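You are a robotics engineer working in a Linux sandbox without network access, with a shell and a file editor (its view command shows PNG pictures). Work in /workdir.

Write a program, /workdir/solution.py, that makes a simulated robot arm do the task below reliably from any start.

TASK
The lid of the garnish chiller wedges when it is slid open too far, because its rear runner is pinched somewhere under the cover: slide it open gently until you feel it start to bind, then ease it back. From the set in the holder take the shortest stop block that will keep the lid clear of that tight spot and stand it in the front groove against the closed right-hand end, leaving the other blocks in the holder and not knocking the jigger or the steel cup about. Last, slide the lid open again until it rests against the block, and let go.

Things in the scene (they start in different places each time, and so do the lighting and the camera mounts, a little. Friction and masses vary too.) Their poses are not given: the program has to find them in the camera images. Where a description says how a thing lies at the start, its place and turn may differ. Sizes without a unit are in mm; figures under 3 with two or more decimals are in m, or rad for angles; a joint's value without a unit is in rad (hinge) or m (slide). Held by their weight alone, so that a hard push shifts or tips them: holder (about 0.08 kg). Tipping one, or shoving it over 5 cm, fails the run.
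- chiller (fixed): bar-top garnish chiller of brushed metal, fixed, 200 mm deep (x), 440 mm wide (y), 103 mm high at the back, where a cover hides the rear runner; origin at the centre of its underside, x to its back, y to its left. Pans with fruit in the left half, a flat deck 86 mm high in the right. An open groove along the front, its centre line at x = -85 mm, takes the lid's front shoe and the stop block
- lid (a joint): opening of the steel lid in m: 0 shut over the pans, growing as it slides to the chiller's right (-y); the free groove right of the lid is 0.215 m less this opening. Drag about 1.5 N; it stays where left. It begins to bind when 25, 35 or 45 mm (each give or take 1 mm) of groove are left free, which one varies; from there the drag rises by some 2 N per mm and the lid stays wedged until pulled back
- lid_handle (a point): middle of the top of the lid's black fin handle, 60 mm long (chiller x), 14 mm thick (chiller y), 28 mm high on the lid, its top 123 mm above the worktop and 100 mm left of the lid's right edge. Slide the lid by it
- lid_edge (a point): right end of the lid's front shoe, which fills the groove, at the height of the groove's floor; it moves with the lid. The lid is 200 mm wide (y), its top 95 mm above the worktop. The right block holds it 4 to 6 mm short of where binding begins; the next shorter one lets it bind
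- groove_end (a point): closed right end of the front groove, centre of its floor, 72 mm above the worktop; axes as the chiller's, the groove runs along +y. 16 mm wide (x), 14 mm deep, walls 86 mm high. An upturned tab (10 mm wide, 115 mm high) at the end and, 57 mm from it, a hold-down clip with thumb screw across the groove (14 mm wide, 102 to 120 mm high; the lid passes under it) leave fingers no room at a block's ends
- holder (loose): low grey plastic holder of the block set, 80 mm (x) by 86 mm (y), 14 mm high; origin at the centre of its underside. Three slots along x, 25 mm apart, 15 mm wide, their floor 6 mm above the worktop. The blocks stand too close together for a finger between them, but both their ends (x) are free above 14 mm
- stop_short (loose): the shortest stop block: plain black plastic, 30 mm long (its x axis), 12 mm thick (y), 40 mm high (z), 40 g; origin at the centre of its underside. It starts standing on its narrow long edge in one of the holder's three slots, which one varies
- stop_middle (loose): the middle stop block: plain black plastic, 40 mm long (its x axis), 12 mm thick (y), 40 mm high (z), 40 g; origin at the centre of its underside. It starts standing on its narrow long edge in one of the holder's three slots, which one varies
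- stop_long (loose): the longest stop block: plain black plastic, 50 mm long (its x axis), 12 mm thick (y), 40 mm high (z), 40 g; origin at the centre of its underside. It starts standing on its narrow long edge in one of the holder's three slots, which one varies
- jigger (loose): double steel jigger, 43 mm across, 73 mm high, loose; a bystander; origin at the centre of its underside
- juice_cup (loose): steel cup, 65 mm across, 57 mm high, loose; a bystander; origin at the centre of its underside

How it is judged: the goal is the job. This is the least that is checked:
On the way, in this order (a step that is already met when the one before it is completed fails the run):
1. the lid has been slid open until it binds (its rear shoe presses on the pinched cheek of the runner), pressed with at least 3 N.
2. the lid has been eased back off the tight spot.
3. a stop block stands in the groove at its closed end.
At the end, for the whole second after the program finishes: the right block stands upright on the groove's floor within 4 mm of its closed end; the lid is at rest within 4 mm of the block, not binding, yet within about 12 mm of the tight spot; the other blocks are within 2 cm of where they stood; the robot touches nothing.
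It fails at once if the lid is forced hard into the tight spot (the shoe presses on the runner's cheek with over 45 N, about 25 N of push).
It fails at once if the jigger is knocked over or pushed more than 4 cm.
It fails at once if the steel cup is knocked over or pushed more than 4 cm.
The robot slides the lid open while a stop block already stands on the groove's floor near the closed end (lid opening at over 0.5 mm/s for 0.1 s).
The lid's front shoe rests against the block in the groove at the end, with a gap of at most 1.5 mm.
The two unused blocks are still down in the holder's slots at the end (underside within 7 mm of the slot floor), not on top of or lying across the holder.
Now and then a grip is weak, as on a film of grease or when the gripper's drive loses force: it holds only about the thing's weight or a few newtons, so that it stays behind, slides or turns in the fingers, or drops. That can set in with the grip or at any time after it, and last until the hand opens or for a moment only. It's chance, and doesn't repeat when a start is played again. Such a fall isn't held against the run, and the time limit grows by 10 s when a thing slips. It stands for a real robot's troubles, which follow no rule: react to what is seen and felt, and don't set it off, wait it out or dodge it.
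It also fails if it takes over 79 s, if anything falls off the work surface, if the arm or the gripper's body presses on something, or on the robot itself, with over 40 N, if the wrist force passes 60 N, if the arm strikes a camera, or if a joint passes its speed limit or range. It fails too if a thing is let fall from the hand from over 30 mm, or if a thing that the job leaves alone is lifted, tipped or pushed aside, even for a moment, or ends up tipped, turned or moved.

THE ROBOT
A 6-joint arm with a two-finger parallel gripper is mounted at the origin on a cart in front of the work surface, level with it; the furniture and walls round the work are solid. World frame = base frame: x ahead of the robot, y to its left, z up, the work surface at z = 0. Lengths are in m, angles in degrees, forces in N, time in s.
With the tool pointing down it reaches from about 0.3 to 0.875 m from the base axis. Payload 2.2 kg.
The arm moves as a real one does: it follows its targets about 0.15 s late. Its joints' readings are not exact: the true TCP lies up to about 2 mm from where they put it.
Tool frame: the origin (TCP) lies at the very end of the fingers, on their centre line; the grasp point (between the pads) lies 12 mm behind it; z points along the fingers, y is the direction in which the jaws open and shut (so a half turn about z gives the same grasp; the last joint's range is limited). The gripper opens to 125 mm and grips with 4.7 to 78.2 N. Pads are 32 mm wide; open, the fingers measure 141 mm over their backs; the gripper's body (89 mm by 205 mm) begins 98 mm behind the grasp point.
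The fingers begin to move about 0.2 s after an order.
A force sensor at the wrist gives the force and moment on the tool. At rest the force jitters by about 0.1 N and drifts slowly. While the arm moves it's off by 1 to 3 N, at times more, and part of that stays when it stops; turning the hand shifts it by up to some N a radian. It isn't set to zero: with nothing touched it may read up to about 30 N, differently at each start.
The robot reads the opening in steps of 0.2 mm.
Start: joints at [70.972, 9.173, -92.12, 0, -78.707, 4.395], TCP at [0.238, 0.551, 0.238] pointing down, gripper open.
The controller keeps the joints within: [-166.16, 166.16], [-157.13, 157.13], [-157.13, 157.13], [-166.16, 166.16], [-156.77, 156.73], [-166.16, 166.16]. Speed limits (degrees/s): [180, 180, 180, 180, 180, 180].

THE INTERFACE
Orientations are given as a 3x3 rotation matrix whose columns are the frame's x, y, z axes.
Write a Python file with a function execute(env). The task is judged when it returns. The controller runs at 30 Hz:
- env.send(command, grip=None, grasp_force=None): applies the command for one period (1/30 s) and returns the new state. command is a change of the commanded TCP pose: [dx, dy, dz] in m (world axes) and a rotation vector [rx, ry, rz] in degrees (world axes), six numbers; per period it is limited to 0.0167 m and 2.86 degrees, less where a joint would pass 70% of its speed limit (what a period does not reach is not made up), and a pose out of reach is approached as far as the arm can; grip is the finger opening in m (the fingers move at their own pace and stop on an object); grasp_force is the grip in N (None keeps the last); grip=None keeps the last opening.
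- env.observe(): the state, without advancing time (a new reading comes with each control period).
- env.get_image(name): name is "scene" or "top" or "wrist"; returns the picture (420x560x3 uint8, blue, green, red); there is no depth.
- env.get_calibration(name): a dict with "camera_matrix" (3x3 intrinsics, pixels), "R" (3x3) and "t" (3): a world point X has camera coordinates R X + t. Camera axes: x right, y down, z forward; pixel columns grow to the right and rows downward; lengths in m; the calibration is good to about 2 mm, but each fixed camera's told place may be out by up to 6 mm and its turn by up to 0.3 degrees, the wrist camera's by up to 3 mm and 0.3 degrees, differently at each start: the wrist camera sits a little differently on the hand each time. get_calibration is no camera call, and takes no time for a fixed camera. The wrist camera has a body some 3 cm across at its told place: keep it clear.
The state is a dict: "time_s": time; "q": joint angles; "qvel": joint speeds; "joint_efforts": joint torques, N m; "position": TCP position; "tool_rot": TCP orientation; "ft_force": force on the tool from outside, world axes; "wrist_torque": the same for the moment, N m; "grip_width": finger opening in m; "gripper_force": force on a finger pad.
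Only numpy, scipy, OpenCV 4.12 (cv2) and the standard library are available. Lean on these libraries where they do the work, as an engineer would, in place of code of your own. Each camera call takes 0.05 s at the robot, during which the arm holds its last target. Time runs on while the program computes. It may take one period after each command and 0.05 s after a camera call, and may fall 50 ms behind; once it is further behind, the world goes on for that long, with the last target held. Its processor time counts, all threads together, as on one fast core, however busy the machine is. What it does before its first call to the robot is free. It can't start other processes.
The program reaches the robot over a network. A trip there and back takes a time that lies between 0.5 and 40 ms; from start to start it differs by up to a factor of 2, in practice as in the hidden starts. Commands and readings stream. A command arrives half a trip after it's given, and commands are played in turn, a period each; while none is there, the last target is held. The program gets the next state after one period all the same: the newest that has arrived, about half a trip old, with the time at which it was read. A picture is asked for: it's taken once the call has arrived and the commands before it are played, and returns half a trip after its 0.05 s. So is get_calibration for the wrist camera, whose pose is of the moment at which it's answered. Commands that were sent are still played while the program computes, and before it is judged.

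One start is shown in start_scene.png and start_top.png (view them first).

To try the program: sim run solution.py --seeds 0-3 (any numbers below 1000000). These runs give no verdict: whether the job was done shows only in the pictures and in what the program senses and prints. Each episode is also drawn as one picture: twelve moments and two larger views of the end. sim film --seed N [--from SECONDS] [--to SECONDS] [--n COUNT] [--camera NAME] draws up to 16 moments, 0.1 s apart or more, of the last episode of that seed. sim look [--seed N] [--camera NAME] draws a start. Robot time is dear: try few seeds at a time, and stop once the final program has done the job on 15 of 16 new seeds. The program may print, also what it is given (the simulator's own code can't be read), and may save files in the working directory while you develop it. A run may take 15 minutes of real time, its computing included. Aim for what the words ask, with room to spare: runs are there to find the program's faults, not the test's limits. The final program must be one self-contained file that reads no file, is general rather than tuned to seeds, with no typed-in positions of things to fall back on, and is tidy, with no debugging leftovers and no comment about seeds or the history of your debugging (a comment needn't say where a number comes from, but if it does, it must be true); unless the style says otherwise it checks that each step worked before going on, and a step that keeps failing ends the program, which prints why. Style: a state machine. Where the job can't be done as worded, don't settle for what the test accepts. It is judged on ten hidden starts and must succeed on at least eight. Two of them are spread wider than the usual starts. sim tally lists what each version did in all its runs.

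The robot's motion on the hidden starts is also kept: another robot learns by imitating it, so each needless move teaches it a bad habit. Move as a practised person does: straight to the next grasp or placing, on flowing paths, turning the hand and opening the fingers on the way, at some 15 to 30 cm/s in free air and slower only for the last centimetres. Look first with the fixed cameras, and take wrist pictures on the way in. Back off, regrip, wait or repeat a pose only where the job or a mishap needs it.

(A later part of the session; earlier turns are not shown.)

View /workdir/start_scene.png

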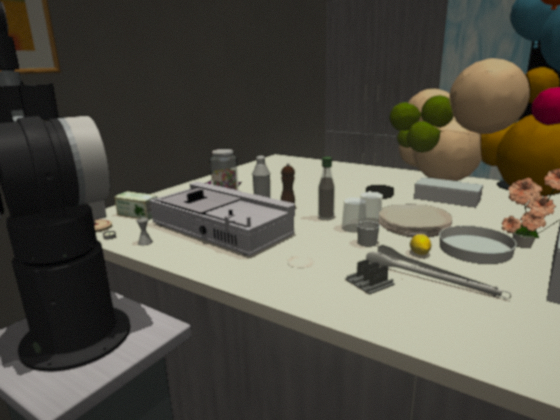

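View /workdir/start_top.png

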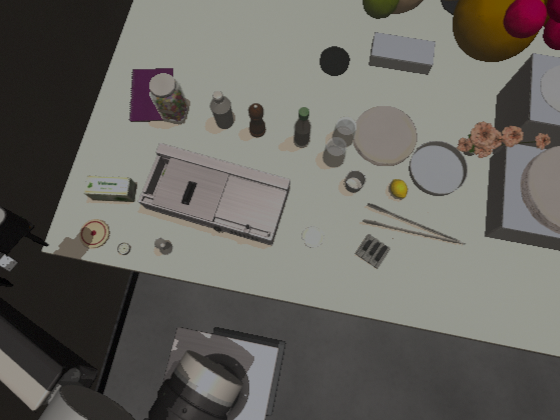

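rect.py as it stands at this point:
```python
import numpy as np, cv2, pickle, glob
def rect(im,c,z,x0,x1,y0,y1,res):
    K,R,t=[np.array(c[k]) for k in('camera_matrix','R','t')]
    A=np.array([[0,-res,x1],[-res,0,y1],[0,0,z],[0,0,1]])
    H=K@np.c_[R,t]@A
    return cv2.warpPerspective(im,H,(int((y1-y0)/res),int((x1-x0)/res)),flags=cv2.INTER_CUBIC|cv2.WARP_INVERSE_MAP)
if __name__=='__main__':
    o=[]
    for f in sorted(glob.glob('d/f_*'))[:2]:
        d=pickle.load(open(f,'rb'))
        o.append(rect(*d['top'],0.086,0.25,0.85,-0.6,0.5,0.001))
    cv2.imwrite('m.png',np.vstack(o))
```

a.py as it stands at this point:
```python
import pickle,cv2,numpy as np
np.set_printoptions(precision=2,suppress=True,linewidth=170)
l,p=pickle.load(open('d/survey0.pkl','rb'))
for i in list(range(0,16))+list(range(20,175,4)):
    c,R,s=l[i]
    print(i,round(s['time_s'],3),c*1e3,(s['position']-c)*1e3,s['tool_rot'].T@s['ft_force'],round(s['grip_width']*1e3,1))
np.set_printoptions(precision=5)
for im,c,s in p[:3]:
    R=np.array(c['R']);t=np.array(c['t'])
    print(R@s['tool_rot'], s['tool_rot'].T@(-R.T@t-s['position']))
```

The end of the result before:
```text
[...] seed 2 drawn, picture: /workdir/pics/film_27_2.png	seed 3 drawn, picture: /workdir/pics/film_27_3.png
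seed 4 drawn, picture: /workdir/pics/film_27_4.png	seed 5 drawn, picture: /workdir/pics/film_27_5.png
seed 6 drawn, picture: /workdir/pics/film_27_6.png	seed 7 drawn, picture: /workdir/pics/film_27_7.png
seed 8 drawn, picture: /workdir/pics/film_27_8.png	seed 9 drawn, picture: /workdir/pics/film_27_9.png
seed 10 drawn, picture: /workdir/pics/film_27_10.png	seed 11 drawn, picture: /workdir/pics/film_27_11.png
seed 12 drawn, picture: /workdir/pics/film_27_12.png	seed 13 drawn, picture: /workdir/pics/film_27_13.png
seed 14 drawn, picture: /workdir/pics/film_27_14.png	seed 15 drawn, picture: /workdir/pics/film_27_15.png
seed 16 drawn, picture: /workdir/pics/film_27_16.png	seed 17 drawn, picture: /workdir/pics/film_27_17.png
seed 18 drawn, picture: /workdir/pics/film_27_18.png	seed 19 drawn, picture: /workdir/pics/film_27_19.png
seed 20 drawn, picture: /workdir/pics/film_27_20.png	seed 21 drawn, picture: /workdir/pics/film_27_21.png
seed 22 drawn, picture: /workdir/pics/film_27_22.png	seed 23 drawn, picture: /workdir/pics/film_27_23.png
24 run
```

```bash
cd /workdir; cat > vis.py <<'E'
import numpy as np, cv2, itertools
from scipy.optimize import least_squares
from scipy.spatial.transform import Rotation as Ro
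def proj(cam,P):
    K,R,t=cam; c=(P@R.T+t)@K.T; return c[:,:2]/c[:,2:]
def box(x,y,z): return np.array(list(itertools.product(x,y,z)),float)
def cyl(x,y,r,z):
    a=np.linspace(0,2*np.pi,20,endpoint=False)
    return np.array([[x+r*np.cos(b),y+r*np.sin(b),h] for h in z for b in a])
def place(P,x,y,z,yaw):
    c,s=np.cos(yaw),np.sin(yaw)
    return P@np.array([[c,s,0],[-s,c,0],[0,0,1]])+[x,y,z]
def edges(gray,cam,solids,reach,hidden=None,step=2.5):
    uv=[proj(cam,s) for s in solids]
    hulls=[cv2.convexHull(u.astype(np.float32),returnPoints=False)[:,0] for u in uv]
    A=[];B=[];F=[];own=[];off=0
    for k,(u,h) in enumerate(zip(uv,hulls)):
        for a,b in zip(h,np.roll(h,-1)):
            L=np.linalg.norm(u[a]-u[b]); n=max(int(L/step),1)
            if L<0.7: continue
            n=min(n,200)
            A+=[a+off]*n;B+=[b+off]*n;F+=list((np.arange(n)+.5)/n);own+=[k]*n
        off+=len(u)
    A,B,F,own=map(np.array,(A,B,F,own));U=np.vstack(uv)
    p=U[A]+(U[B]-U[A])*F[:,None];d=U[B]-U[A];n=np.c_[d[:,1],-d[:,0]]/np.linalg.norm(d,axis=1)[:,None]
    m=np.zeros(gray.shape,np.uint8) if hidden is None else hidden.copy()
    for u,h in zip(uv,hulls): cv2.fillConvexPoly(m,np.round(u[h]*16).astype(np.int32),1,shift=4)
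    q=np.round(p+3*n).astype(int)
    ok=(q[:,0]>4)&(q[:,0]<555)&(q[:,1]>4)&(q[:,1]<415)
    ok[ok]=m[q[ok,1],q[ok,0]]==0
    A,B,F,p,n=A[ok],B[ok],F[ok],p[ok],n[ok]
    if len(A)==0: return A,B,F,p,n
    s=np.arange(-reach-2,reach+2.01,.5)
    g=(p[:,None]+s[None,:,None]*n[:,None]).astype(np.float32)
    I=cv2.remap(gray,g[...,0],g[...,1],cv2.INTER_LINEAR)
    lo,hi=I[:,:-8],I[:,8:]
    sc=np.log((hi+10)/(lo+10))
    j=sc.argmax(1);r=np.arange(len(j))
    ok=(sc[r,j]>0.4)
    W=I[r[:,None],np.clip(j[:,None]+np.arange(-1,12),0,I.shape[1]-1)]
    l=W[:,:3].mean(1,keepdims=True);h=W[:,-3:].mean(1,keepdims=True)
    fr=np.clip((h-W)/np.maximum(h-l,1),0,1).sum(1)
    e=s[j]+(fr-1.5)*.5
    return A[ok],B[ok],F[ok],(p+e[:,None]*n)[ok],n[ok]
def resid(cam,solids,E):
    A,B,F,p,n=E
    if len(A)==0: return np.zeros(0)
    U=proj(cam,np.vstack(solids))
    return ((U[A]+(U[B]-U[A])*F[:,None]-p)*n).sum(1)
def gray(im): return cv2.GaussianBlur(im.astype(np.float32).mean(2),(0,0),0.6)
def draw(im,cam,solids,k=3,col=(0,0,255)):
    for s in solids:
        h=cv2.convexHull(((proj(cam,s)+.5)*k-.5).astype(np.float32))
        cv2.polylines(im,[np.round(h*16).astype(np.int32)],True,col,1,cv2.LINE_AA,4)
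def big(im,k=3): return (cv2.resize(im,None,fx=k,fy=k,interpolation=cv2.INTER_CUBIC)/255.)**.55*255
E
cat > ba.py <<'E'
from vis import *
import pickle
np.set_printoptions(precision=2,suppress=True,linewidth=170)
l,p=pickle.load(open('d/survey0.pkl','rb'));p=p[:11]
K=np.array(p[0][1]['camera_matrix'])
im,c,s=p[0];R=np.array(c['R']);t=np.array(c['t'])
Rc=R@s['tool_rot'];pc=s['tool_rot'].T@(-R.T@t-s['position'])*1e3
P0=dict(cx=0,cy=0,cz=0,rx=0,ry=0,rz=0,k1=0,X=612,Y=8,yaw=-11,hx=0,hy=0,pl=76,pw=24,ph=2,sy=-146,sr=6,s0=110,s1=120,
 b0x=409,b0y=-292,b1x=415,b1y=-268,b2x=421,b2y=-244,b0a=-15,b1a=-15,b2a=-15,bz=0,grow=0,
 px=16,pz=0,px2=16,fx=17,fz=0,ft=8,fi=3,ft2=20,fx2=17)
def cams(q,s):
    Rt=Ro.from_rotvec([q['rx'],q['ry'],q['rz']],degrees=True).as_matrix()@Rc
    pt=pc+[q['cx'],q['cy'],q['cz']]
    Rw=Rt@s['tool_rot'].T;pw=s['position']*1e3+s['tool_rot']@pt
    return (K,Rw,-Rw@pw),(K,Rt,-Rt@pt)
def fingers(q,w):
    o=[]
    for sg in(1,-1):
        o.append(np.r_[box([-q['px'],q['px']],[w/2,w/2+q['fi']],[q['pz']]),box([-q['px2'],q['px2']],[w/2,w/2+q['fi']],[-45])]*[1,sg,1])
        o.append(np.r_[box([-q['fx'],q['fx']],[w/2+q['fi'],w/2+q['ft']],[q['fz']]),box([-q['fx2'],q['fx2']],[w/2+q['fi'],w/2+q['ft2']],[-60])]*[1,sg,1])
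    return o
def world(q):
    f=lambda P:place(P,q['X'],q['Y'],0,np.radians(q['yaw']))
    o=[f(box([q['hx']-q['pl']/2,q['hx']+q['pl']/2],[q['hy']-q['pw']/2,q['hy']+q['pw']/2],[95,95+q['ph']])),
       f(np.r_[box([q['hx']-30,q['hx']+30],[q['hy']-7,q['hy']+7],[95,119]),box([q['hx']-27,q['hx']+27],[q['hy']-4,q['hy']+4],[123])]),
       f(cyl(-85,q['sy'],q['sr'],[q['s0'],q['s1']]))]
    g=q['grow']
    for i,L in enumerate((30,50,40)):
        o.append(place(box([-L/2-g,L/2+g],[-6-g,6+g],[10,46+g]),q[f'b{i}x'],q[f'b{i}y'],q['bz'],np.radians(q[f'b{i}a'])))
    return o
def tri(obs,q):
    def r(X): return np.concatenate([proj(cams(q,p[i][2])[0],X[None])[0]-uv for i,uv in obs])
    o=least_squares(r,[500.,-100,80]);return o.x,o.fun
if __name__=='__main__':
    q=dict(P0)
    print(tri([(2,(270,251)),(3,(239.5,247.5)),(4,(307,296)),(9,(245,71.5)),(10,(286,190))],q))
    print(tri([(0,(323.5,68)),(1,(290,153.5)),(2,(23.5,124.5))],q))
    print(tri([(0,(322.5,154)),(2,(33.5,216))],q))
    print(tri([(7,(299,192)),(8,(335,228))],q))
    print(tri([(7,(292,236)),(8,(294,225))],q))
    print(tri([(7,(298,279)),(8,(252,230))],q))
E
python3 ba.py
```

```text
(array([ 544.71, -152.03,  122.49]), array([ 0.42,  0.4 , -0.33, -0.28, -1.02, -0.85, -0.58, -2.41, -2.33,  1.14]))
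(array([663.16,   2.7 , 101.28]), array([ 0.1 ,  0.23, -0.05,  0.01, -0.03, -0.23]))
(array([598.12,  14.7 , 102.43]), array([ 0.01,  0.05, -0.01, -0.04]))
(array([ 407.45, -292.24,   46.58]), array([-1.43, -0.95, -1.01,  1.6 ]))
(array([ 416.74, -269.82,   49.46]), array([-0.52, -0.34, -0.35,  0.58]))
(array([ 419.86, -245.07,   48.94]), array([-0.88, -0.58, -0.57,  0.97]))
```

```bash
cd /workdir; cat > ba2.py <<'E'
from ba import *
q=dict(P0,X=630,Y=8,yaw=-10.6,sy=-173,hx=0,b0x=407,b1x=416,b1y=-269,b2x=420)
# screw in handle frame
d=np.array([544.7-630.6,-152-8.7]);a=np.radians(-10.5);print(d@[np.cos(a),np.sin(a)],d@[-np.sin(a),np.cos(a)])
q['sx']=0
import ba
def W(q):
    o=world(q);o[2]=o[2]+place(np.array([[q['sx'],0,0]]),0,0,0,np.radians(q['yaw']));return o
q['sx']=30
G=[gray(x[0]) for x in p]
hid=np.zeros((420,560),np.uint8);hid[328:]=1
def solve(q,names,reach,prior={}):
    E=[]
    for g,(im,c,s) in zip(G,p):
        cw,ct=cams(q,s);F=fingers(q,s['grip_width']*1e3)
        h=hid.copy()
        for f in F: cv2.fillConvexPoly(h,cv2.convexHull(proj(ct,f).astype(np.int32)),1)
        h=cv2.dilate(h,np.ones((9,9)))
        h2=hid.copy();h2[305:]=1
        for f in W(q): cv2.fillConvexPoly(h2,cv2.convexHull(proj(cw,f).astype(np.int32)),1)
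        E.append((edges(g,cw,W(q),reach,h),edges(g,ct,F,reach,h2)))
    def r(x,parts=False):
        u=dict(q,**dict(zip(names,x)));o=[];w=W(u)
        for e,(im,c,s) in zip(E,p):
            cw,ct=cams(u,s)
            o+= [resid(cw,w,e[0]),resid(ct,fingers(u,s['grip_width']*1e3),e[1])]
        if parts: return o
        return np.concatenate(o+[[(u[k]-m)/sd for k,(m,sd) in prior.items()]])
    o=least_squares(r,[q[k] for k in names],loss='cauchy',f_scale=.5 if reach<4 else 2,max_nfev=25)
    print([f'{np.median(np.abs(a)):.2f}' if len(a) else '-' for a in r(o.x,True)])
    return dict(q,**dict(zip(names,o.x)))
base='cx cy X Y yaw sx sy b0x b0y b1x b1y b2x b2y b0a b1a b2a'.split()
q=solve(q,base,8);q=solve(q,base+'pl pw px fx ft ft2'.split(),5)
al=base+'cz rx ry rz pl pw ph sr s0 s1 grow px px2 fx fx2 ft ft2 fi bz'.split()
for i in range(3): q=solve(q,al,3)
print({k:round(float(v),2) for k,v in q.items()})
pickle.dump(q,open('d/q.pkl','wb'))
o=[]
for i in (0,3,7,9):
    im,c,s=p[i];b=big(im,2).clip(0,255).astype(np.uint8);cw,ct=cams(q,s)
    draw(b,cw,W(q),2);draw(b,ct,fingers(q,s['grip_width']*1e3),2,(0,255,0));o.append(b)
cv2.imwrite('m.png',np.vstack([np.hstack(o[:2]),np.hstack(o[2:])]))
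E
python3 ba2.py
```

View /workdir/m.png

```text
-55.176347613155585 -173.66309528530297
['1.23', '2.30', '1.48', '1.09', '0.50', '2.35', '0.61', '1.80', '0.73', '1.21', '0.58', '1.45', '0.90', '2.26', '0.79', '1.74', '1.10', '1.65', '0.74', '1.60', '0.43', '1.00']
['0.48', '1.73', '0.28', '0.68', '0.68', '1.72', '0.52', '1.11', '0.67', '0.59', '0.62', '0.54', '0.67', '1.74', '0.44', '1.03', '0.73', '1.12', '0.50', '0.96', '0.75', '0.42']
['0.27', '0.18', '0.28', '0.24', '0.35', '0.14', '0.22', '0.17', '0.48', '0.23', '0.39', '0.43', '0.47', '0.20', '0.27', '0.20', '0.48', '0.22', '0.35', '0.18', '0.46', '0.20']
['0.25', '0.22', '0.31', '0.25', '0.41', '0.21', '0.16', '0.18', '0.49', '0.23', '0.39', '0.51', '0.48', '0.20', '0.24', '0.17', '0.42', '0.16', '0.34', '0.16', '0.43', '0.20']
['0.29', '0.18', '0.32', '0.33', '0.43', '0.15', '0.17', '0.24', '0.49', '0.30', '0.35', '0.64', '0.50', '0.15', '0.24', '0.16', '0.42', '0.15', '0.33', '0.17', '0.38', '0.24']
{'cx': 1.79, 'cy': -1.68, 'cz': 3.11, 'rx': 0.0, 'ry': -0.14, 'rz': -0.17, 'k1': 0.0, 'X': 632.67, 'Y': 9.67, 'yaw': -11.26, 'hx': 0.0, 'hy': 0.0, 'pl': 76.04, 'pw': 25.99, 'ph': 0.8, 'sy': -174.24, 'sr': 5.78, 's0': 108.49, 's1': 118.19, 'b0x': 407.6, 'b0y': -292.81, 'b1x': 417.16, 'b1y': -269.58, 'b2x': 420.88, 'b2y': -244.43, 'b0a': -15.13, 'b1a': -15.61, 'b2a': -15.92, 'bz': -2.92, 'grow': -0.24, 'px': 15.0, 'pz': 0.0, 'px2': 13.95, 'fx': 16.29, 'fz': 0.0, 'ft': 6.57, 'fi': 2.85, 'ft2': 15.28, 'fx2': 11.88, 'sx': 30.39}
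```

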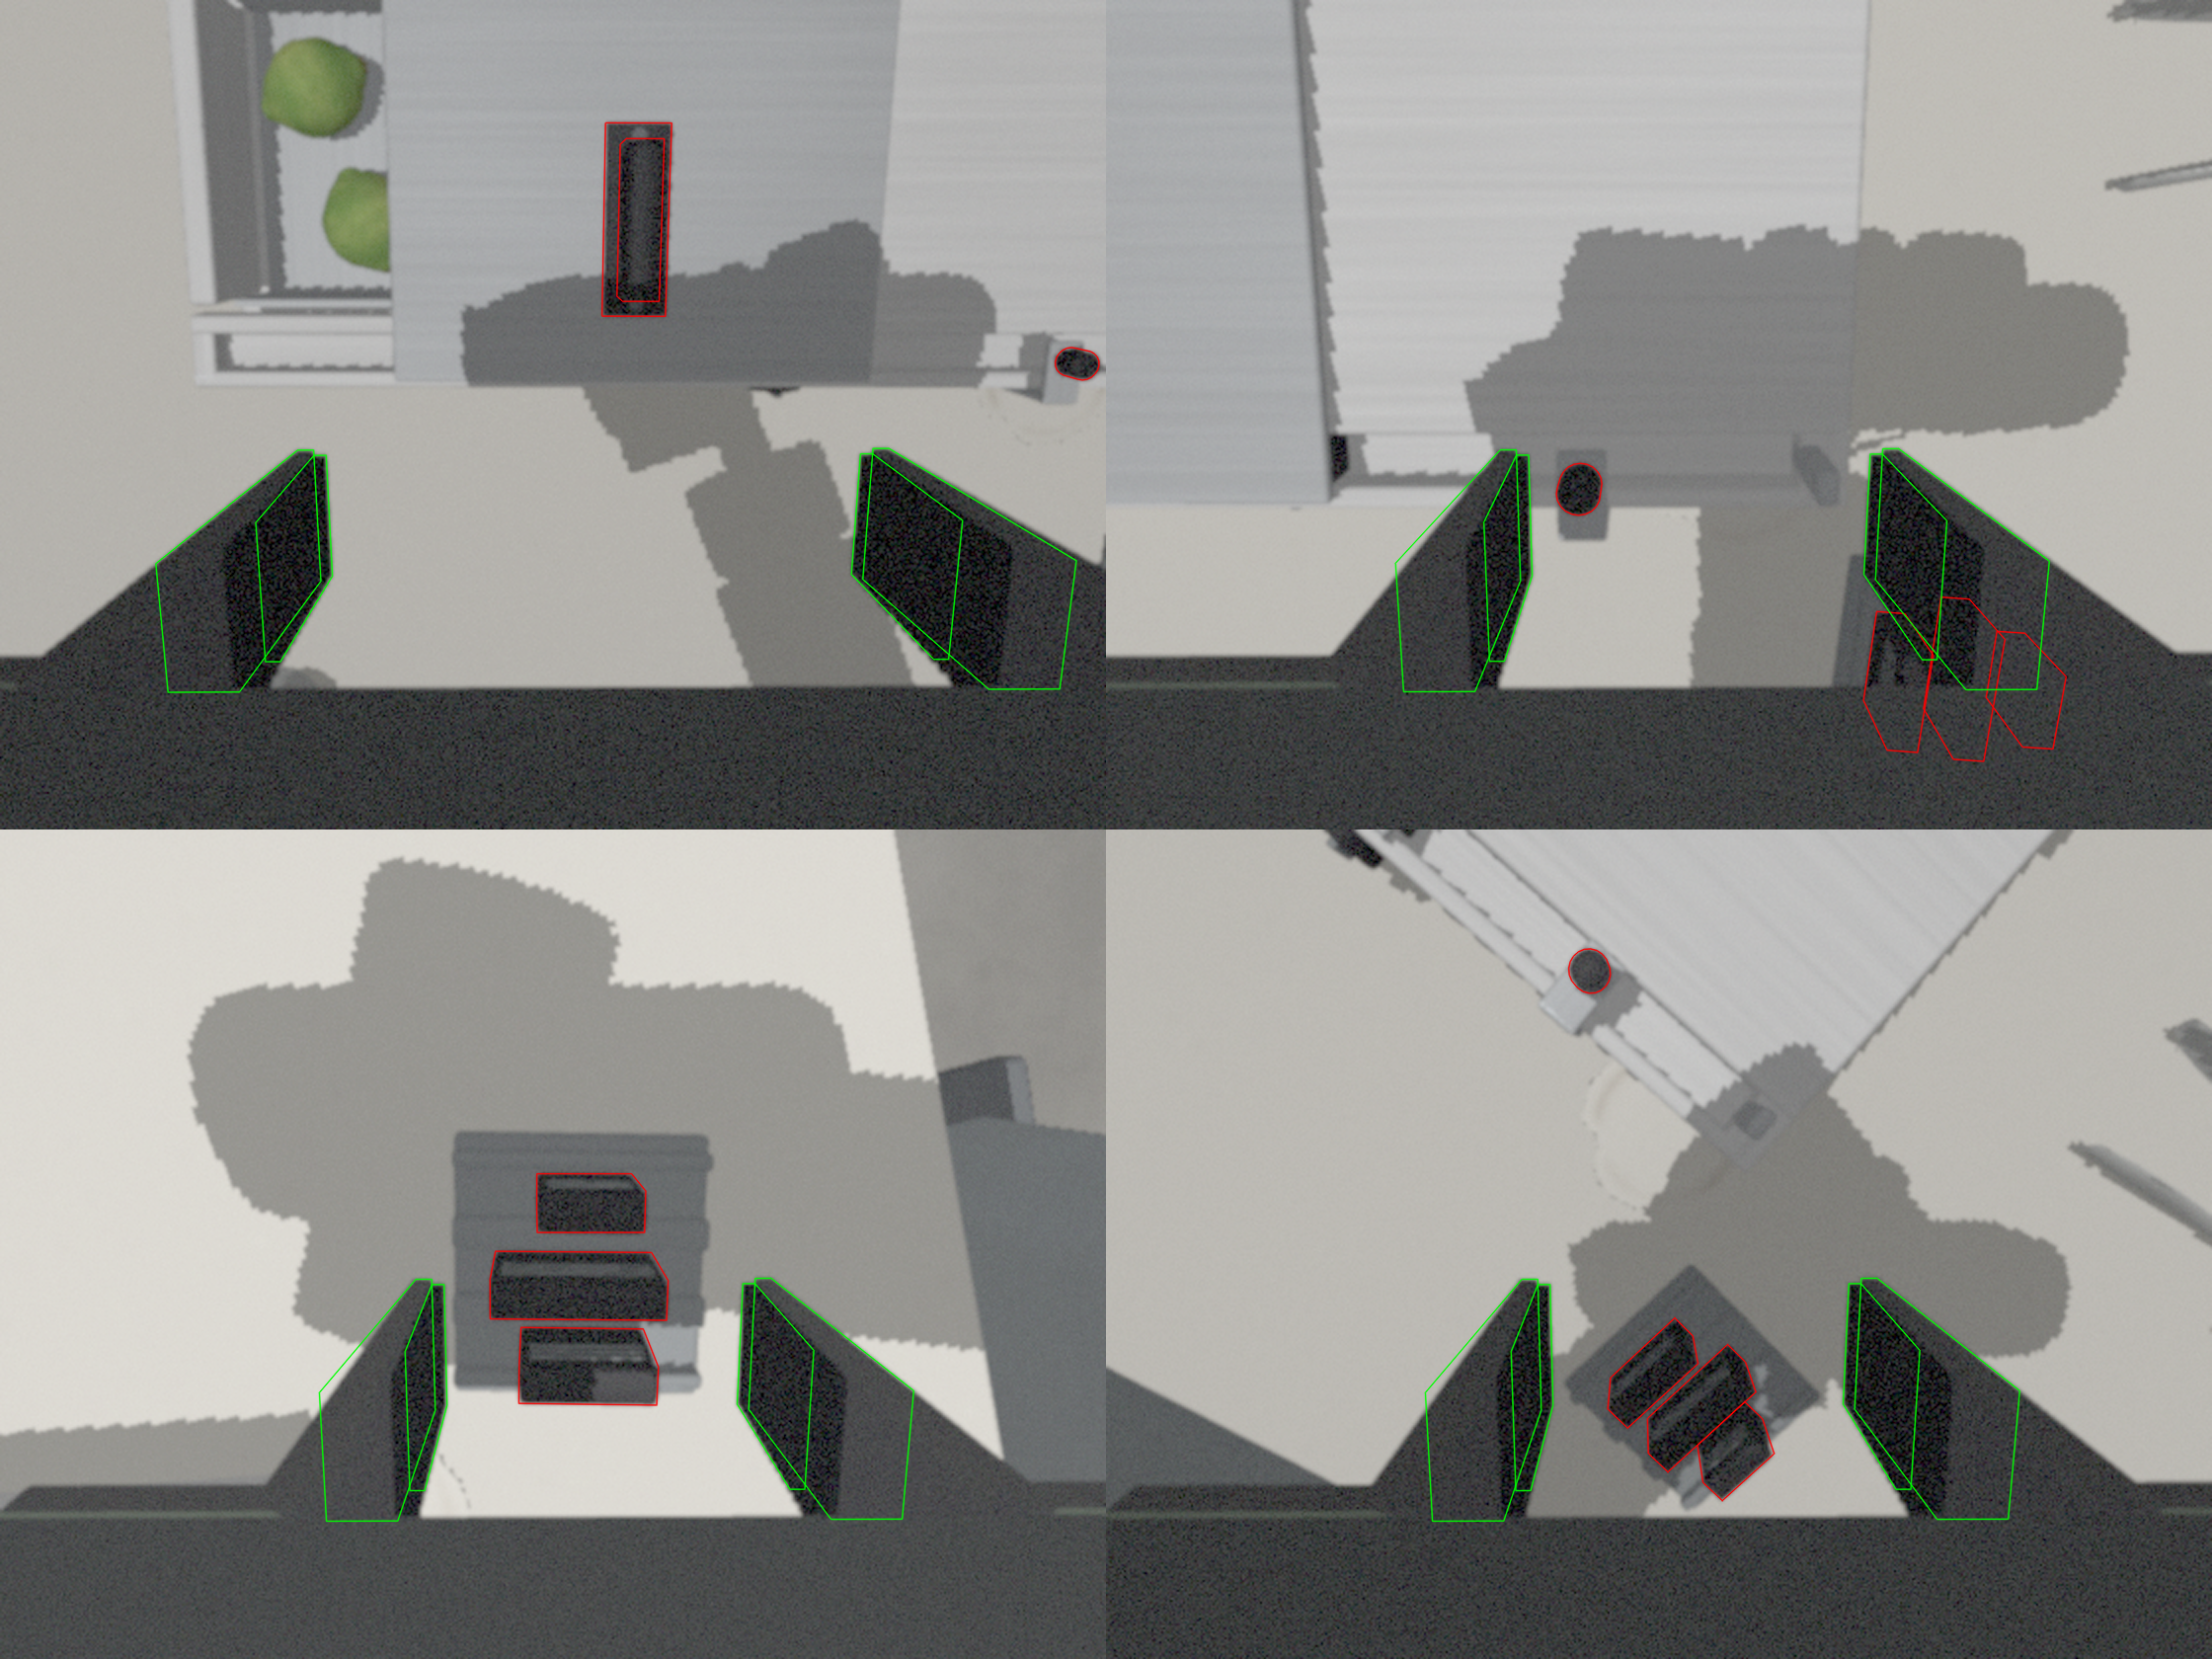

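```bash
cd /workdir; cat > ba3.py <<'E'
from ba import *
import re
q=pickle.load(open('d/q.pkl','rb'))
files=re.findall(r'/workdir/d/g_\d+.pkl',open('d/g_index.txt').read())
D=[pickle.load(open(f,'rb')) for f in files]
hid=np.zeros((420,560),np.uint8);hid[305:]=1
X=[]
for d in D:
    im,c=d['wrist'];s=d['s'];R=np.array(c['R']);t=np.array(c['t'])
    u=dict(q,cx=0,cy=0,cz=0,rx=0,ry=0,rz=0);n=['cx','cy','cz','rz']
    F=fingers(u,s['grip_width']*1e3)
    for reach in(9,4,2):
        E=edges(gray(im),cams(u,s)[1],F,reach,hid)
        o=least_squares(lambda x:resid(cams(dict(u,**dict(zip(n,x))),s)[1],F,E),[u[k] for k in n],loss='cauchy',f_scale=reach/4)
        u.update(zip(n,o.x))
    X.append(o.x);print(o.x,len(o.fun),np.median(abs(o.fun)).round(2),s['tool_rot'].T@(-R.T@t-s['position'])*1e3,np.array(c['camera_matrix'])[0],im[250:260,200:220].mean().round(),s['grip_width'])
print(np.mean(X,0),np.std(X,0))
cv2.imwrite('m.png',np.vstack([np.hstack([cv2.resize(d['wrist'][0],None,fx=.5,fy=.5) for d in D[i:i+6]]) for i in range(0,24,6)]))
from rect import rect
o=[rect(*d['top'],0.086,0.25,0.85,-0.6,0.4,0.002) for d in D]
cv2.imwrite('m2.png',np.vstack([np.hstack(o[i:i+4]) for i in range(0,24,4)]))
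E
python3 ba3.py
```

View /workdir/m.png

View /workdir/m2.png

```text
[ 1.56 -0.99  3.1  -0.43] 157 0.23 [  66.03  -12.33 -205.6 ] [452.15   0.   271.12] 88.0 0.12509499999999998
[ 1.02  1.79  2.64 -0.36] 155 0.24 [  66.01  -12.32 -205.57] [452.15   0.   271.12] 100.0 0.12509499999999998
[ 1.96 -1.1   2.04 -0.03] 156 0.2 [  66.04  -12.31 -205.6 ] [452.15   0.   271.12] 96.0 0.12509499999999998
[-0.22 -0.37  3.81 -0.23] 157 0.21 [  66.01  -12.31 -205.55] [452.15   0.   271.12] 106.0 0.12509499999999998
[-0.88 -0.36  0.   -0.34] 159 0.29 [  66.04  -12.31 -205.59] [452.15   0.   271.12] 104.0 0.12509499999999998
[-2.35 -1.3   1.46  0.03] 163 0.23 [  66.02  -12.33 -205.58] [452.15   0.   271.12] 120.0 0.12509499999999998
[ 0.14 -1.2   4.58 -0.31] 157 0.26 [  66.03  -12.31 -205.55] [452.15   0.   271.12] 90.0 0.12509499999999998
[ 0.04  0.33  3.32 -0.3 ] 158 0.29 [  66.02  -12.29 -205.59] [452.15   0.   271.12] 99.0 0.12509499999999998
[0.59 0.3  3.24 0.03] 156 0.24 [  66.01  -12.32 -205.56] [452.15   0.   271.12] 108.0 0.12509499999999998
[-0.31 -1.7   2.99 -0.25] 160 0.24 [  66.02  -12.32 -205.57] [452.15   0.   271.12] 97.0 0.12509499999999998
[ 1.48  1.67  0.88 -0.3 ] 155 0.22 [  66.02  -12.31 -205.59] [452.15   0.   271.12] 94.0 0.12509499999999998
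[ 2.05 -1.69  1.42 -0.06] 155 0.24 [  66.03  -12.32 -205.57] [452.15   0.   271.12] 105.0 0.12509499999999998
[-0.96 -0.05  4.41 -0.16] 160 0.16 [  66.02  -12.33 -205.56] [452.15   0.   271.12] 113.0 0.12509499999999998
[-0.18 -2.18  3.61 -0.13] 161 0.2 [  66.03  -12.31 -205.61] [452.15   0.   271.12] 106.0 0.12509499999999998
[ 1.12 -0.91  2.62 -0.33] 156 0.22 [  66.03  -12.29 -205.56] [452.15   0.   271.12] 102.0 0.12509499999999998
[-0.4   2.4   4.01 -0.16] 155 0.35 [  66.02  -12.33 -205.56] [452.15   0.   271.12] 95.0 0.12509499999999998
[ 1.51 -0.04  3.7  -0.16] 155 0.24 [  66.02  -12.32 -205.56] [452.15   0.   271.12] 95.0 0.12509499999999998
[-1.88 -0.23  4.61  0.08] 163 0.29 [  66.03  -12.32 -205.57] [452.15   0.   271.12] 105.0 0.12509499999999998
[ 1.67 -0.93  4.44 -0.1 ] 154 0.19 [  66.02  -12.31 -205.56] [452.15   0.   271.12] 95.0 0.12509499999999998
[0.42 0.95 2.25 0.05] 157 0.2 [  66.03  -12.32 -205.57] [452.15   0.   271.12] 114.0 0.12509499999999998
[-0.15 -0.45  3.53 -0.24] 157 0.25 [  66.02  -12.31 -205.55] [452.15   0.   271.12] 88.0 0.12509499999999998
[-1.16 -0.79  3.46 -0.12] 163 0.26 [  66.03  -12.32 -205.53] [452.15   0.   271.12] 109.0 0.12509499999999998
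[ 0.74 -0.84  1.55 -0.33] 158 0.19 [  66.03  -12.31 -205.54] [452.15   0.   271.12] 97.0 0.12509499999999998
[ 0.61 -0.94  4.92 -0.04] 154 0.3 [  66.03  -12.3  -205.58] [452.15   0.   271.12] 101.0 0.12509499999999998
[ 0.27 -0.36  3.02 -0.17] [1.16 1.12 1.26 0.15]
```

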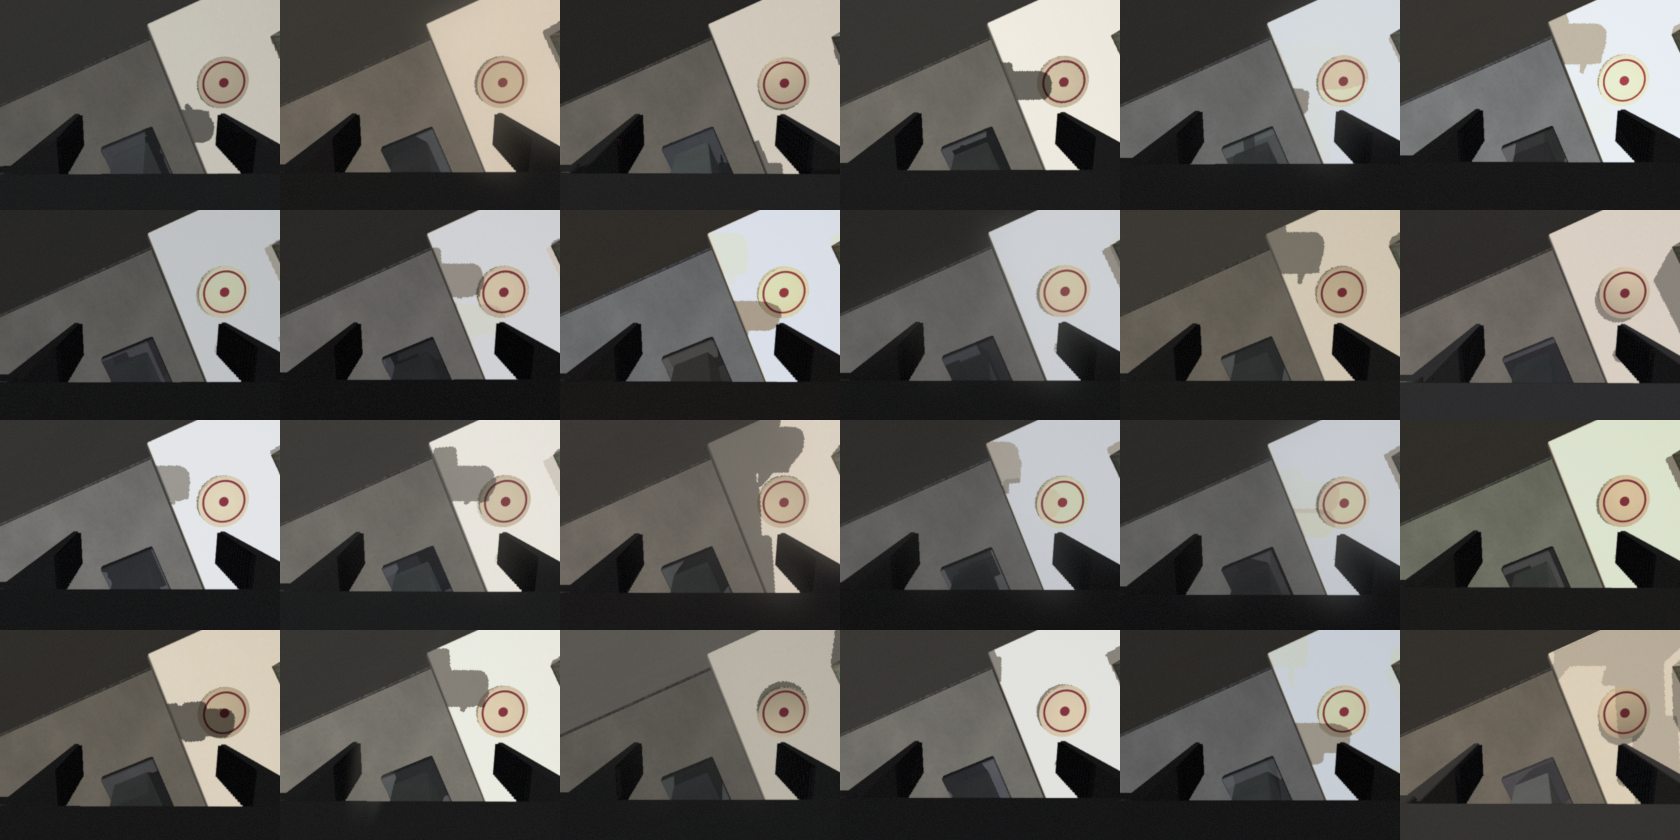

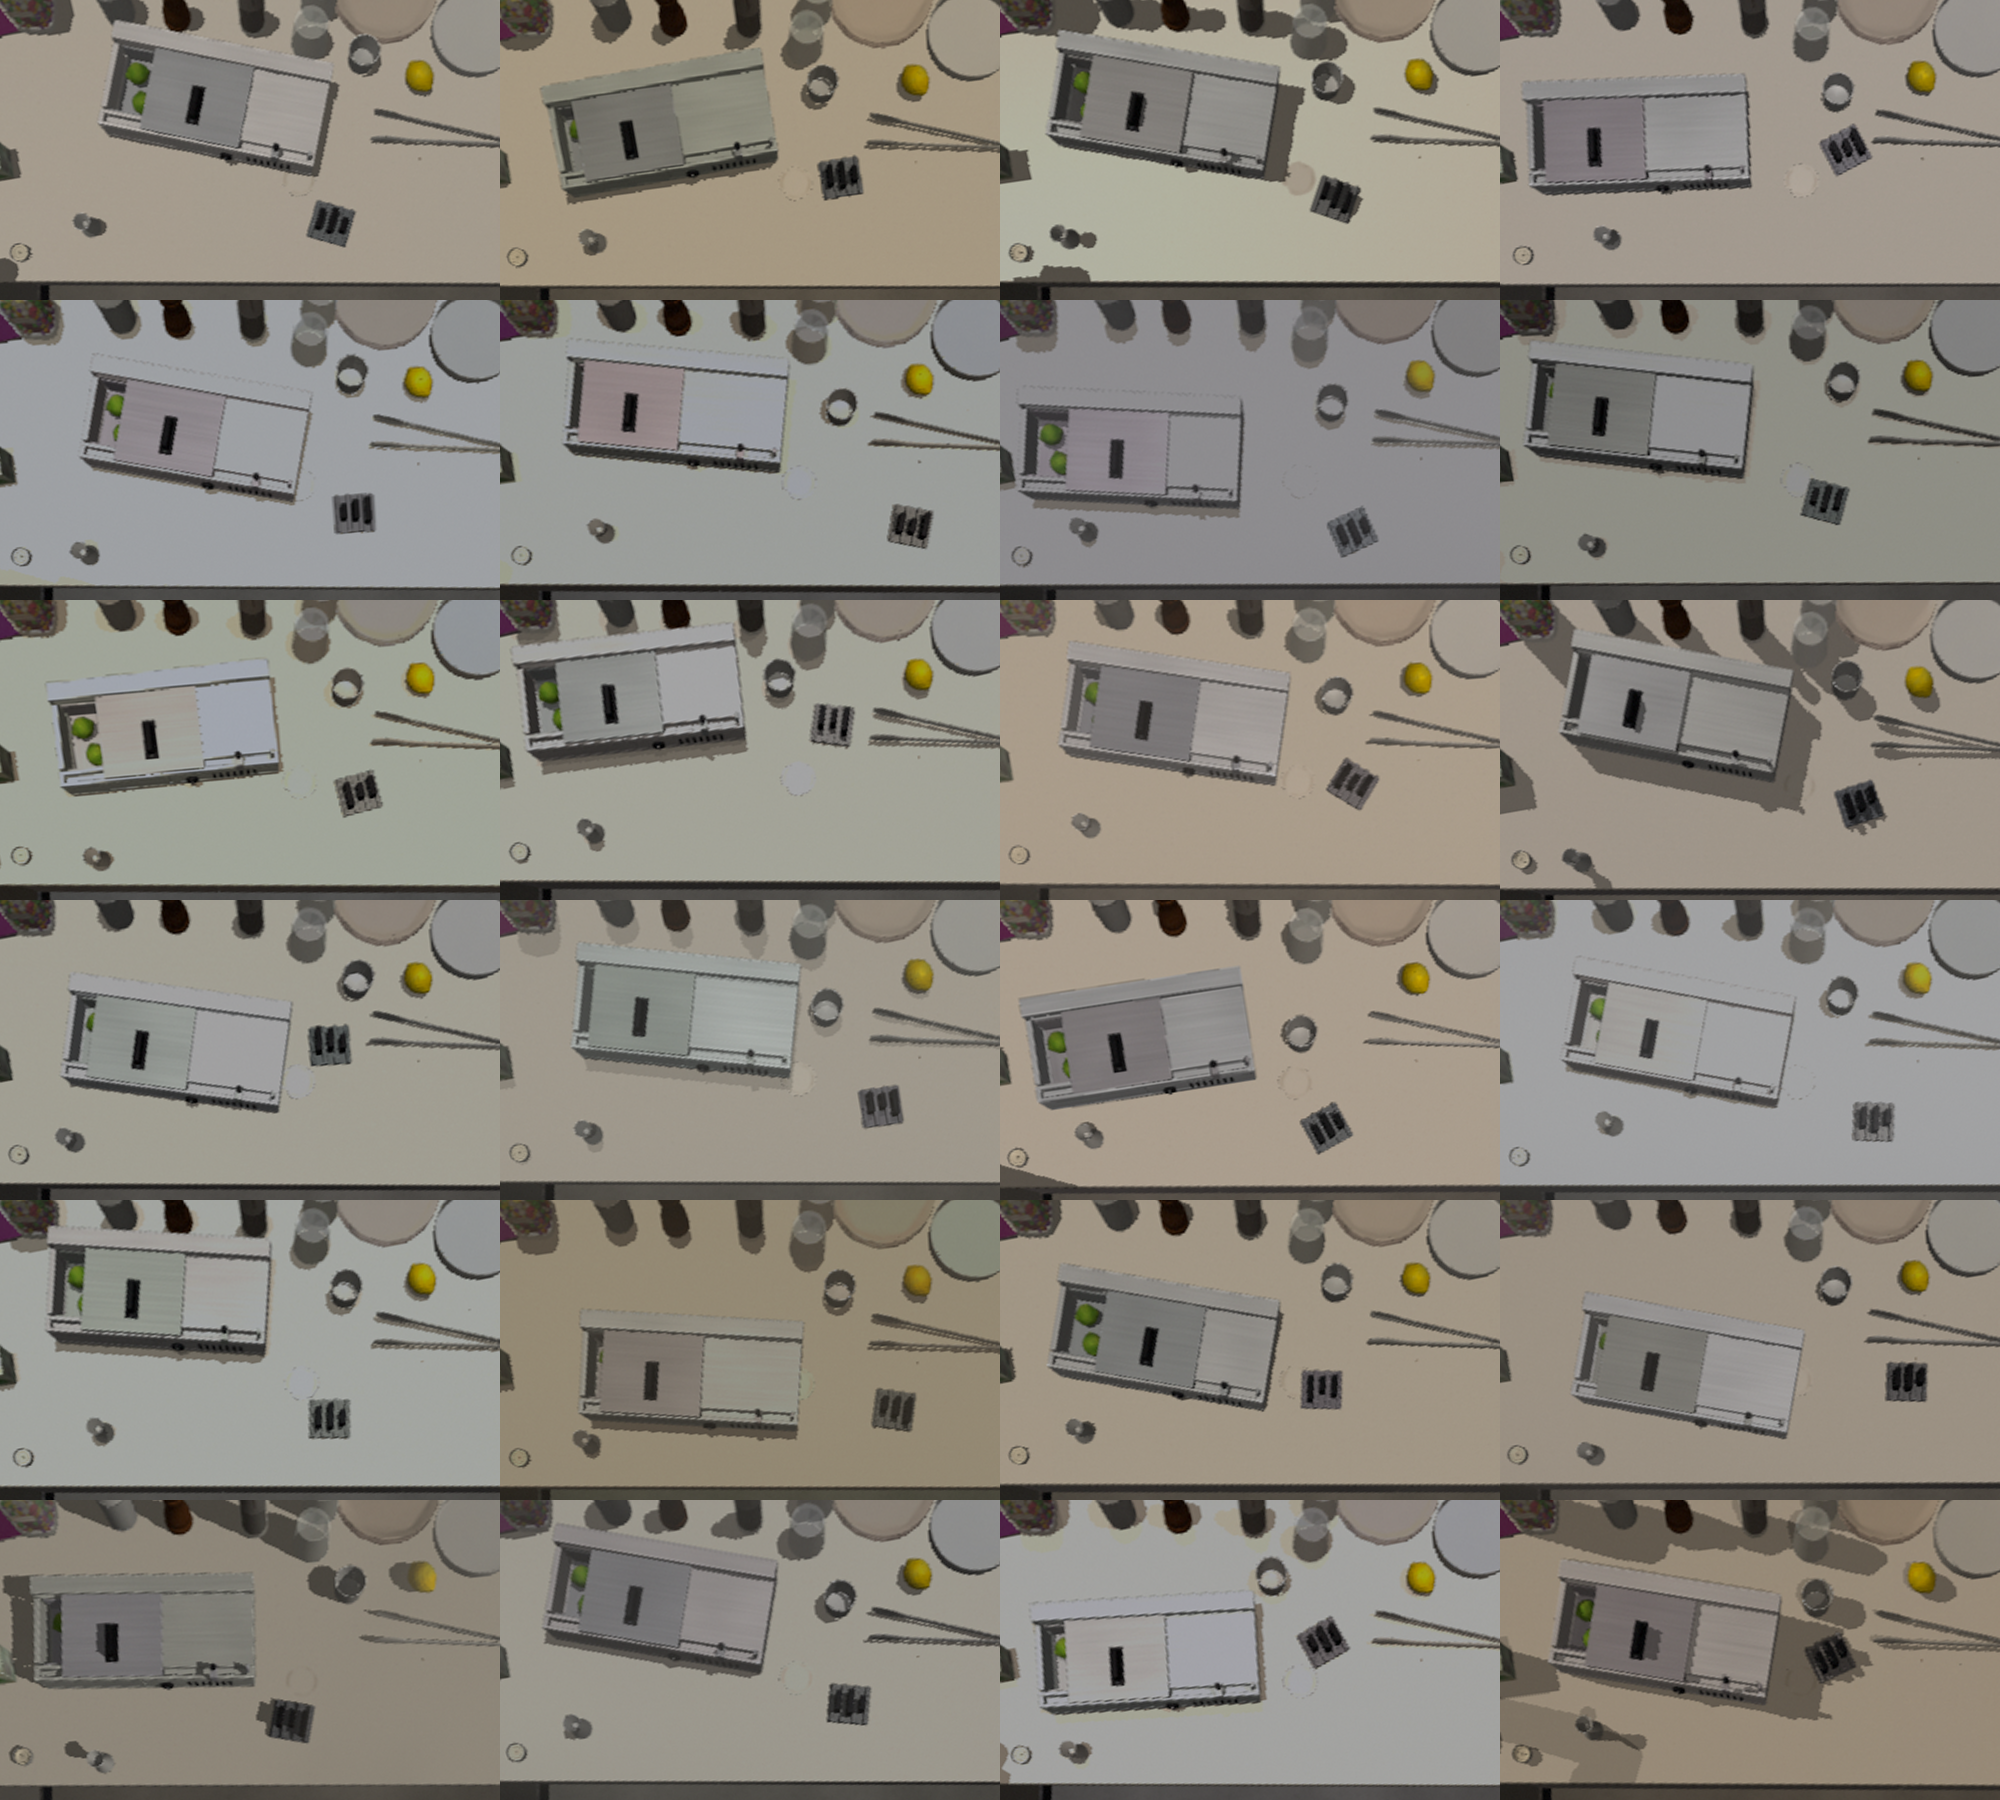

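```bash
cd /workdir; cat > ba4.py <<'E'
import ba,vis
from ba import *
q=pickle.load(open('d/q.pkl','rb'))
q.update(w0=0,wz=0,fs=1,bz=0,cz=0.1,pz=-3,fz=-3,s1=120,ph=1.5,ws=1)
K1=[0]
def proj(cam,P):
    K,R,t=cam; c=(P@R.T+t);n=c[:,:2]/c[:,2:];n=n*(1+K1[0]*np.minimum((n*n).sum(1,keepdims=True),1))
    return n*K[0,0]+K[:2,2]
vis.proj=proj
def W(q):
    o=world(q);o[2]=o[2]+place(np.array([[q['sx'],0,0]]),0,0,0,np.radians(q['yaw']));return [a+[0,0,q['wz']] for a in o]
FI=lambda q,s:fingers(q,s['grip_width']*1e3*q['ws']+q['w0'])
G=[gray(x[0]) for x in p]
hid=np.zeros((420,560),np.uint8);hid[328:]=1
def solve(q,names,reach,prior={}):
    E=[];K1[0]=q['k1']
    for g,(im,c,s) in zip(G,p):
        cw,ct=cams(q,s);F=FI(q,s)
        h=hid.copy()
        for f in F: cv2.fillConvexPoly(h,cv2.convexHull(proj(ct,f).astype(np.int32)),1)
        h=cv2.dilate(h,np.ones((9,9)))
        h2=hid.copy();h2[305:]=1
        for f in W(q): cv2.fillConvexPoly(h2,cv2.convexHull(proj(cw,f).astype(np.int32)),1)
        for f in F[1::2]:
            u=proj(ct,f);x=u[:4,0]
            if x.mean()<290: h2[245:,:int(x.min())]=1
            else: h2[245:,int(x.max()):]=1
        E.append((edges(g,cw,W(q),reach,h),edges(g,ct,F,reach,h2)))
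    def r(x,parts=False):
        u=dict(q,**dict(zip(names,x)));o=[];w=W(u);K1[0]=u['k1']
        for e,(im,c,s) in zip(E,p):
            cw,ct=cams(u,s)
            o+= [resid(cw,w,e[0]),resid(ct,FI(u,s),e[1])]
        if parts: return o
        return np.concatenate(o+[[(u[k]-m)/sd for k,(m,sd) in prior.items()]])
    o=least_squares(r,[q[k] for k in names],loss='cauchy',f_scale=.5 if reach<4 else 2,max_nfev=25,x_scale='jac')
    print([f'{np.median(np.abs(a)):.2f}' if len(a) else '-' for a in r(o.x,True)],o.cost)
    return dict(q,**dict(zip(names,o.x)))
base='cx cy X Y yaw sx sy b0x b0y b1x b1y b2x b2y b0a b1a b2a'.split()
al=base+'rx ry rz pl pw ph sr s0 grow px px2 fx ft ft2 fi wz pz w0'.split()
for i in range(2): q=solve(q,al,3)
print({k:round(float(v),2) for k,v in q.items()})
for i in range(2): q=solve(q,al+['k1','bz','s1'],3)
print({k:round(float(v),3) for k,v in q.items()})
pickle.dump(q,open('d/q2.pkl','wb'))
# rectify in screw frame
o=[]
for i,z in ((3,86),(4,86),(9,86),(10,86),(8,86),(2,86)):
    im,c,s=p[i];cw,_=cams(q,s)
    u,v=np.meshgrid(np.arange(700),np.arange(400))
    loc=np.c_[(-85+q['sx']+50-v*.2).ravel(),(q['sy']+45-u*.2).ravel(),np.full(u.size,z+q['wz'])]
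    m=proj(cw,place(loc,q['X'],q['Y'],0,np.radians(q['yaw']))).astype(np.float32).reshape(400,700,2)
    b=cv2.remap(im,m[...,0],m[...,1],cv2.INTER_CUBIC)
    b=cv2.createCLAHE(6,(4,4)).apply(cv2.cvtColor(cv2.GaussianBlur(b,(0,0),1.5),cv2.COLOR_BGR2GRAY));b=cv2.cvtColor(b,cv2.COLOR_GRAY2BGR)
    for dx in(8,-8,-15):
        for x in range(0,700,40): cv2.line(b,(x,int((50-dx)*5)),(x+8,int((50-dx)*5)),(0,0,255),1)
    for dy in(-57,-64,-76):
        for y in range(0,400,40): cv2.line(b,(int((45-dy)*5),y),(int((45-dy)*5),y+8),(0,255,0),1)
    o.append(b)
cv2.imwrite('m.png',np.vstack([np.hstack(o[i:i+2]) for i in(0,2,4)]))
E
python3 ba4.py
```

View /workdir/m.png

```text
['0.41', '0.16', '0.20', '0.18', '0.35', '0.12', '0.29', '0.13', '0.56', '0.19', '0.38', '0.38', '0.47', '0.16', '0.25', '0.16', '0.43', '0.16', '0.32', '0.18', '0.24', '0.13'] 181.78638008099142
['0.42', '0.14', '0.22', '0.18', '0.30', '0.13', '0.30', '0.14', '0.54', '0.20', '0.36', '0.32', '0.48', '0.18', '0.25', '0.17', '0.44', '0.17', '0.33', '0.17', '0.26', '0.15'] 177.4766094367551
{'cx': 1.63, 'cy': -1.9, 'cz': 0.1, 'rx': -0.01, 'ry': -0.2, 'rz': -0.1, 'k1': 0.0, 'X': 632.83, 'Y': 9.85, 'yaw': -11.14, 'hx': 0.0, 'hy': 0.0, 'pl': 75.07, 'pw': 25.5, 'ph': 5.89, 'sy': -174.4, 'sr': 5.86, 's0': 111.37, 's1': 120.0, 'b0x': 407.65, 'b0y': -292.81, 'b1x': 417.22, 'b1y': -269.62, 'b2x': 420.92, 'b2y': -244.52, 'b0a': -14.94, 'b1a': -15.51, 'b2a': -15.88, 'bz': 0.0, 'grow': -0.28, 'px': 14.92, 'pz': -3.0, 'px2': 14.52, 'fx': 16.15, 'fz': -3.0, 'ft': 6.84, 'fi': 2.86, 'ft2': 14.0, 'fx2': 11.88, 'sx': 29.86, 'w0': -0.02, 'wz': 0.64, 'fs': 1.0, 'ws': 1.0}
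['0.31', '0.14', '0.25', '0.18', '0.34', '0.12', '0.26', '0.15', '0.49', '0.20', '0.42', '0.34', '0.43', '0.16', '0.22', '0.16', '0.41', '0.17', '0.35', '0.17', '0.40', '0.16'] 173.31941564367503
['0.29', '0.12', '0.24', '0.18', '0.31', '0.11', '0.19', '0.14', '0.50', '0.21', '0.43', '0.34', '0.41', '0.15', '0.22', '0.15', '0.42', '0.17', '0.34', '0.18', '0.50', '0.15'] 170.67510956551018
{'cx': 1.635, 'cy': -1.667, 'cz': 0.1, 'rx': 0.017, 'ry': -0.138, 'rz': -0.113, 'k1': -0.008, 'X': 632.581, 'Y': 9.822, 'yaw': -11.172, 'hx': 0.0, 'hy': 0.0, 'pl': 75.763, 'pw': 25.747, 'ph': 2.241, 'sy': -174.375, 'sr': 5.755, 's0': 109.503, 's1': 119.249, 'b0x': 407.694, 'b0y': -292.792, 'b1x': 417.202, 'b1y': -269.571, 'b2x': 420.886, 'b2y': -244.446, 'b0a': -15.008, 'b1a': -15.504, 'b2a': -15.833, 'bz': -1.813, 'grow': -0.266, 'px': 14.894, 'pz': -3.283, 'px2': 14.678, 'fx': 16.056, 'fz': -3.0, 'ft': 6.869, 'fi': 2.905, 'ft2': 14.086, 'fx2': 11.877, 'sx': 30.226, 'w0': -0.076, 'wz': 2.66, 'fs': 1.0, 'ws': 1.0}
```

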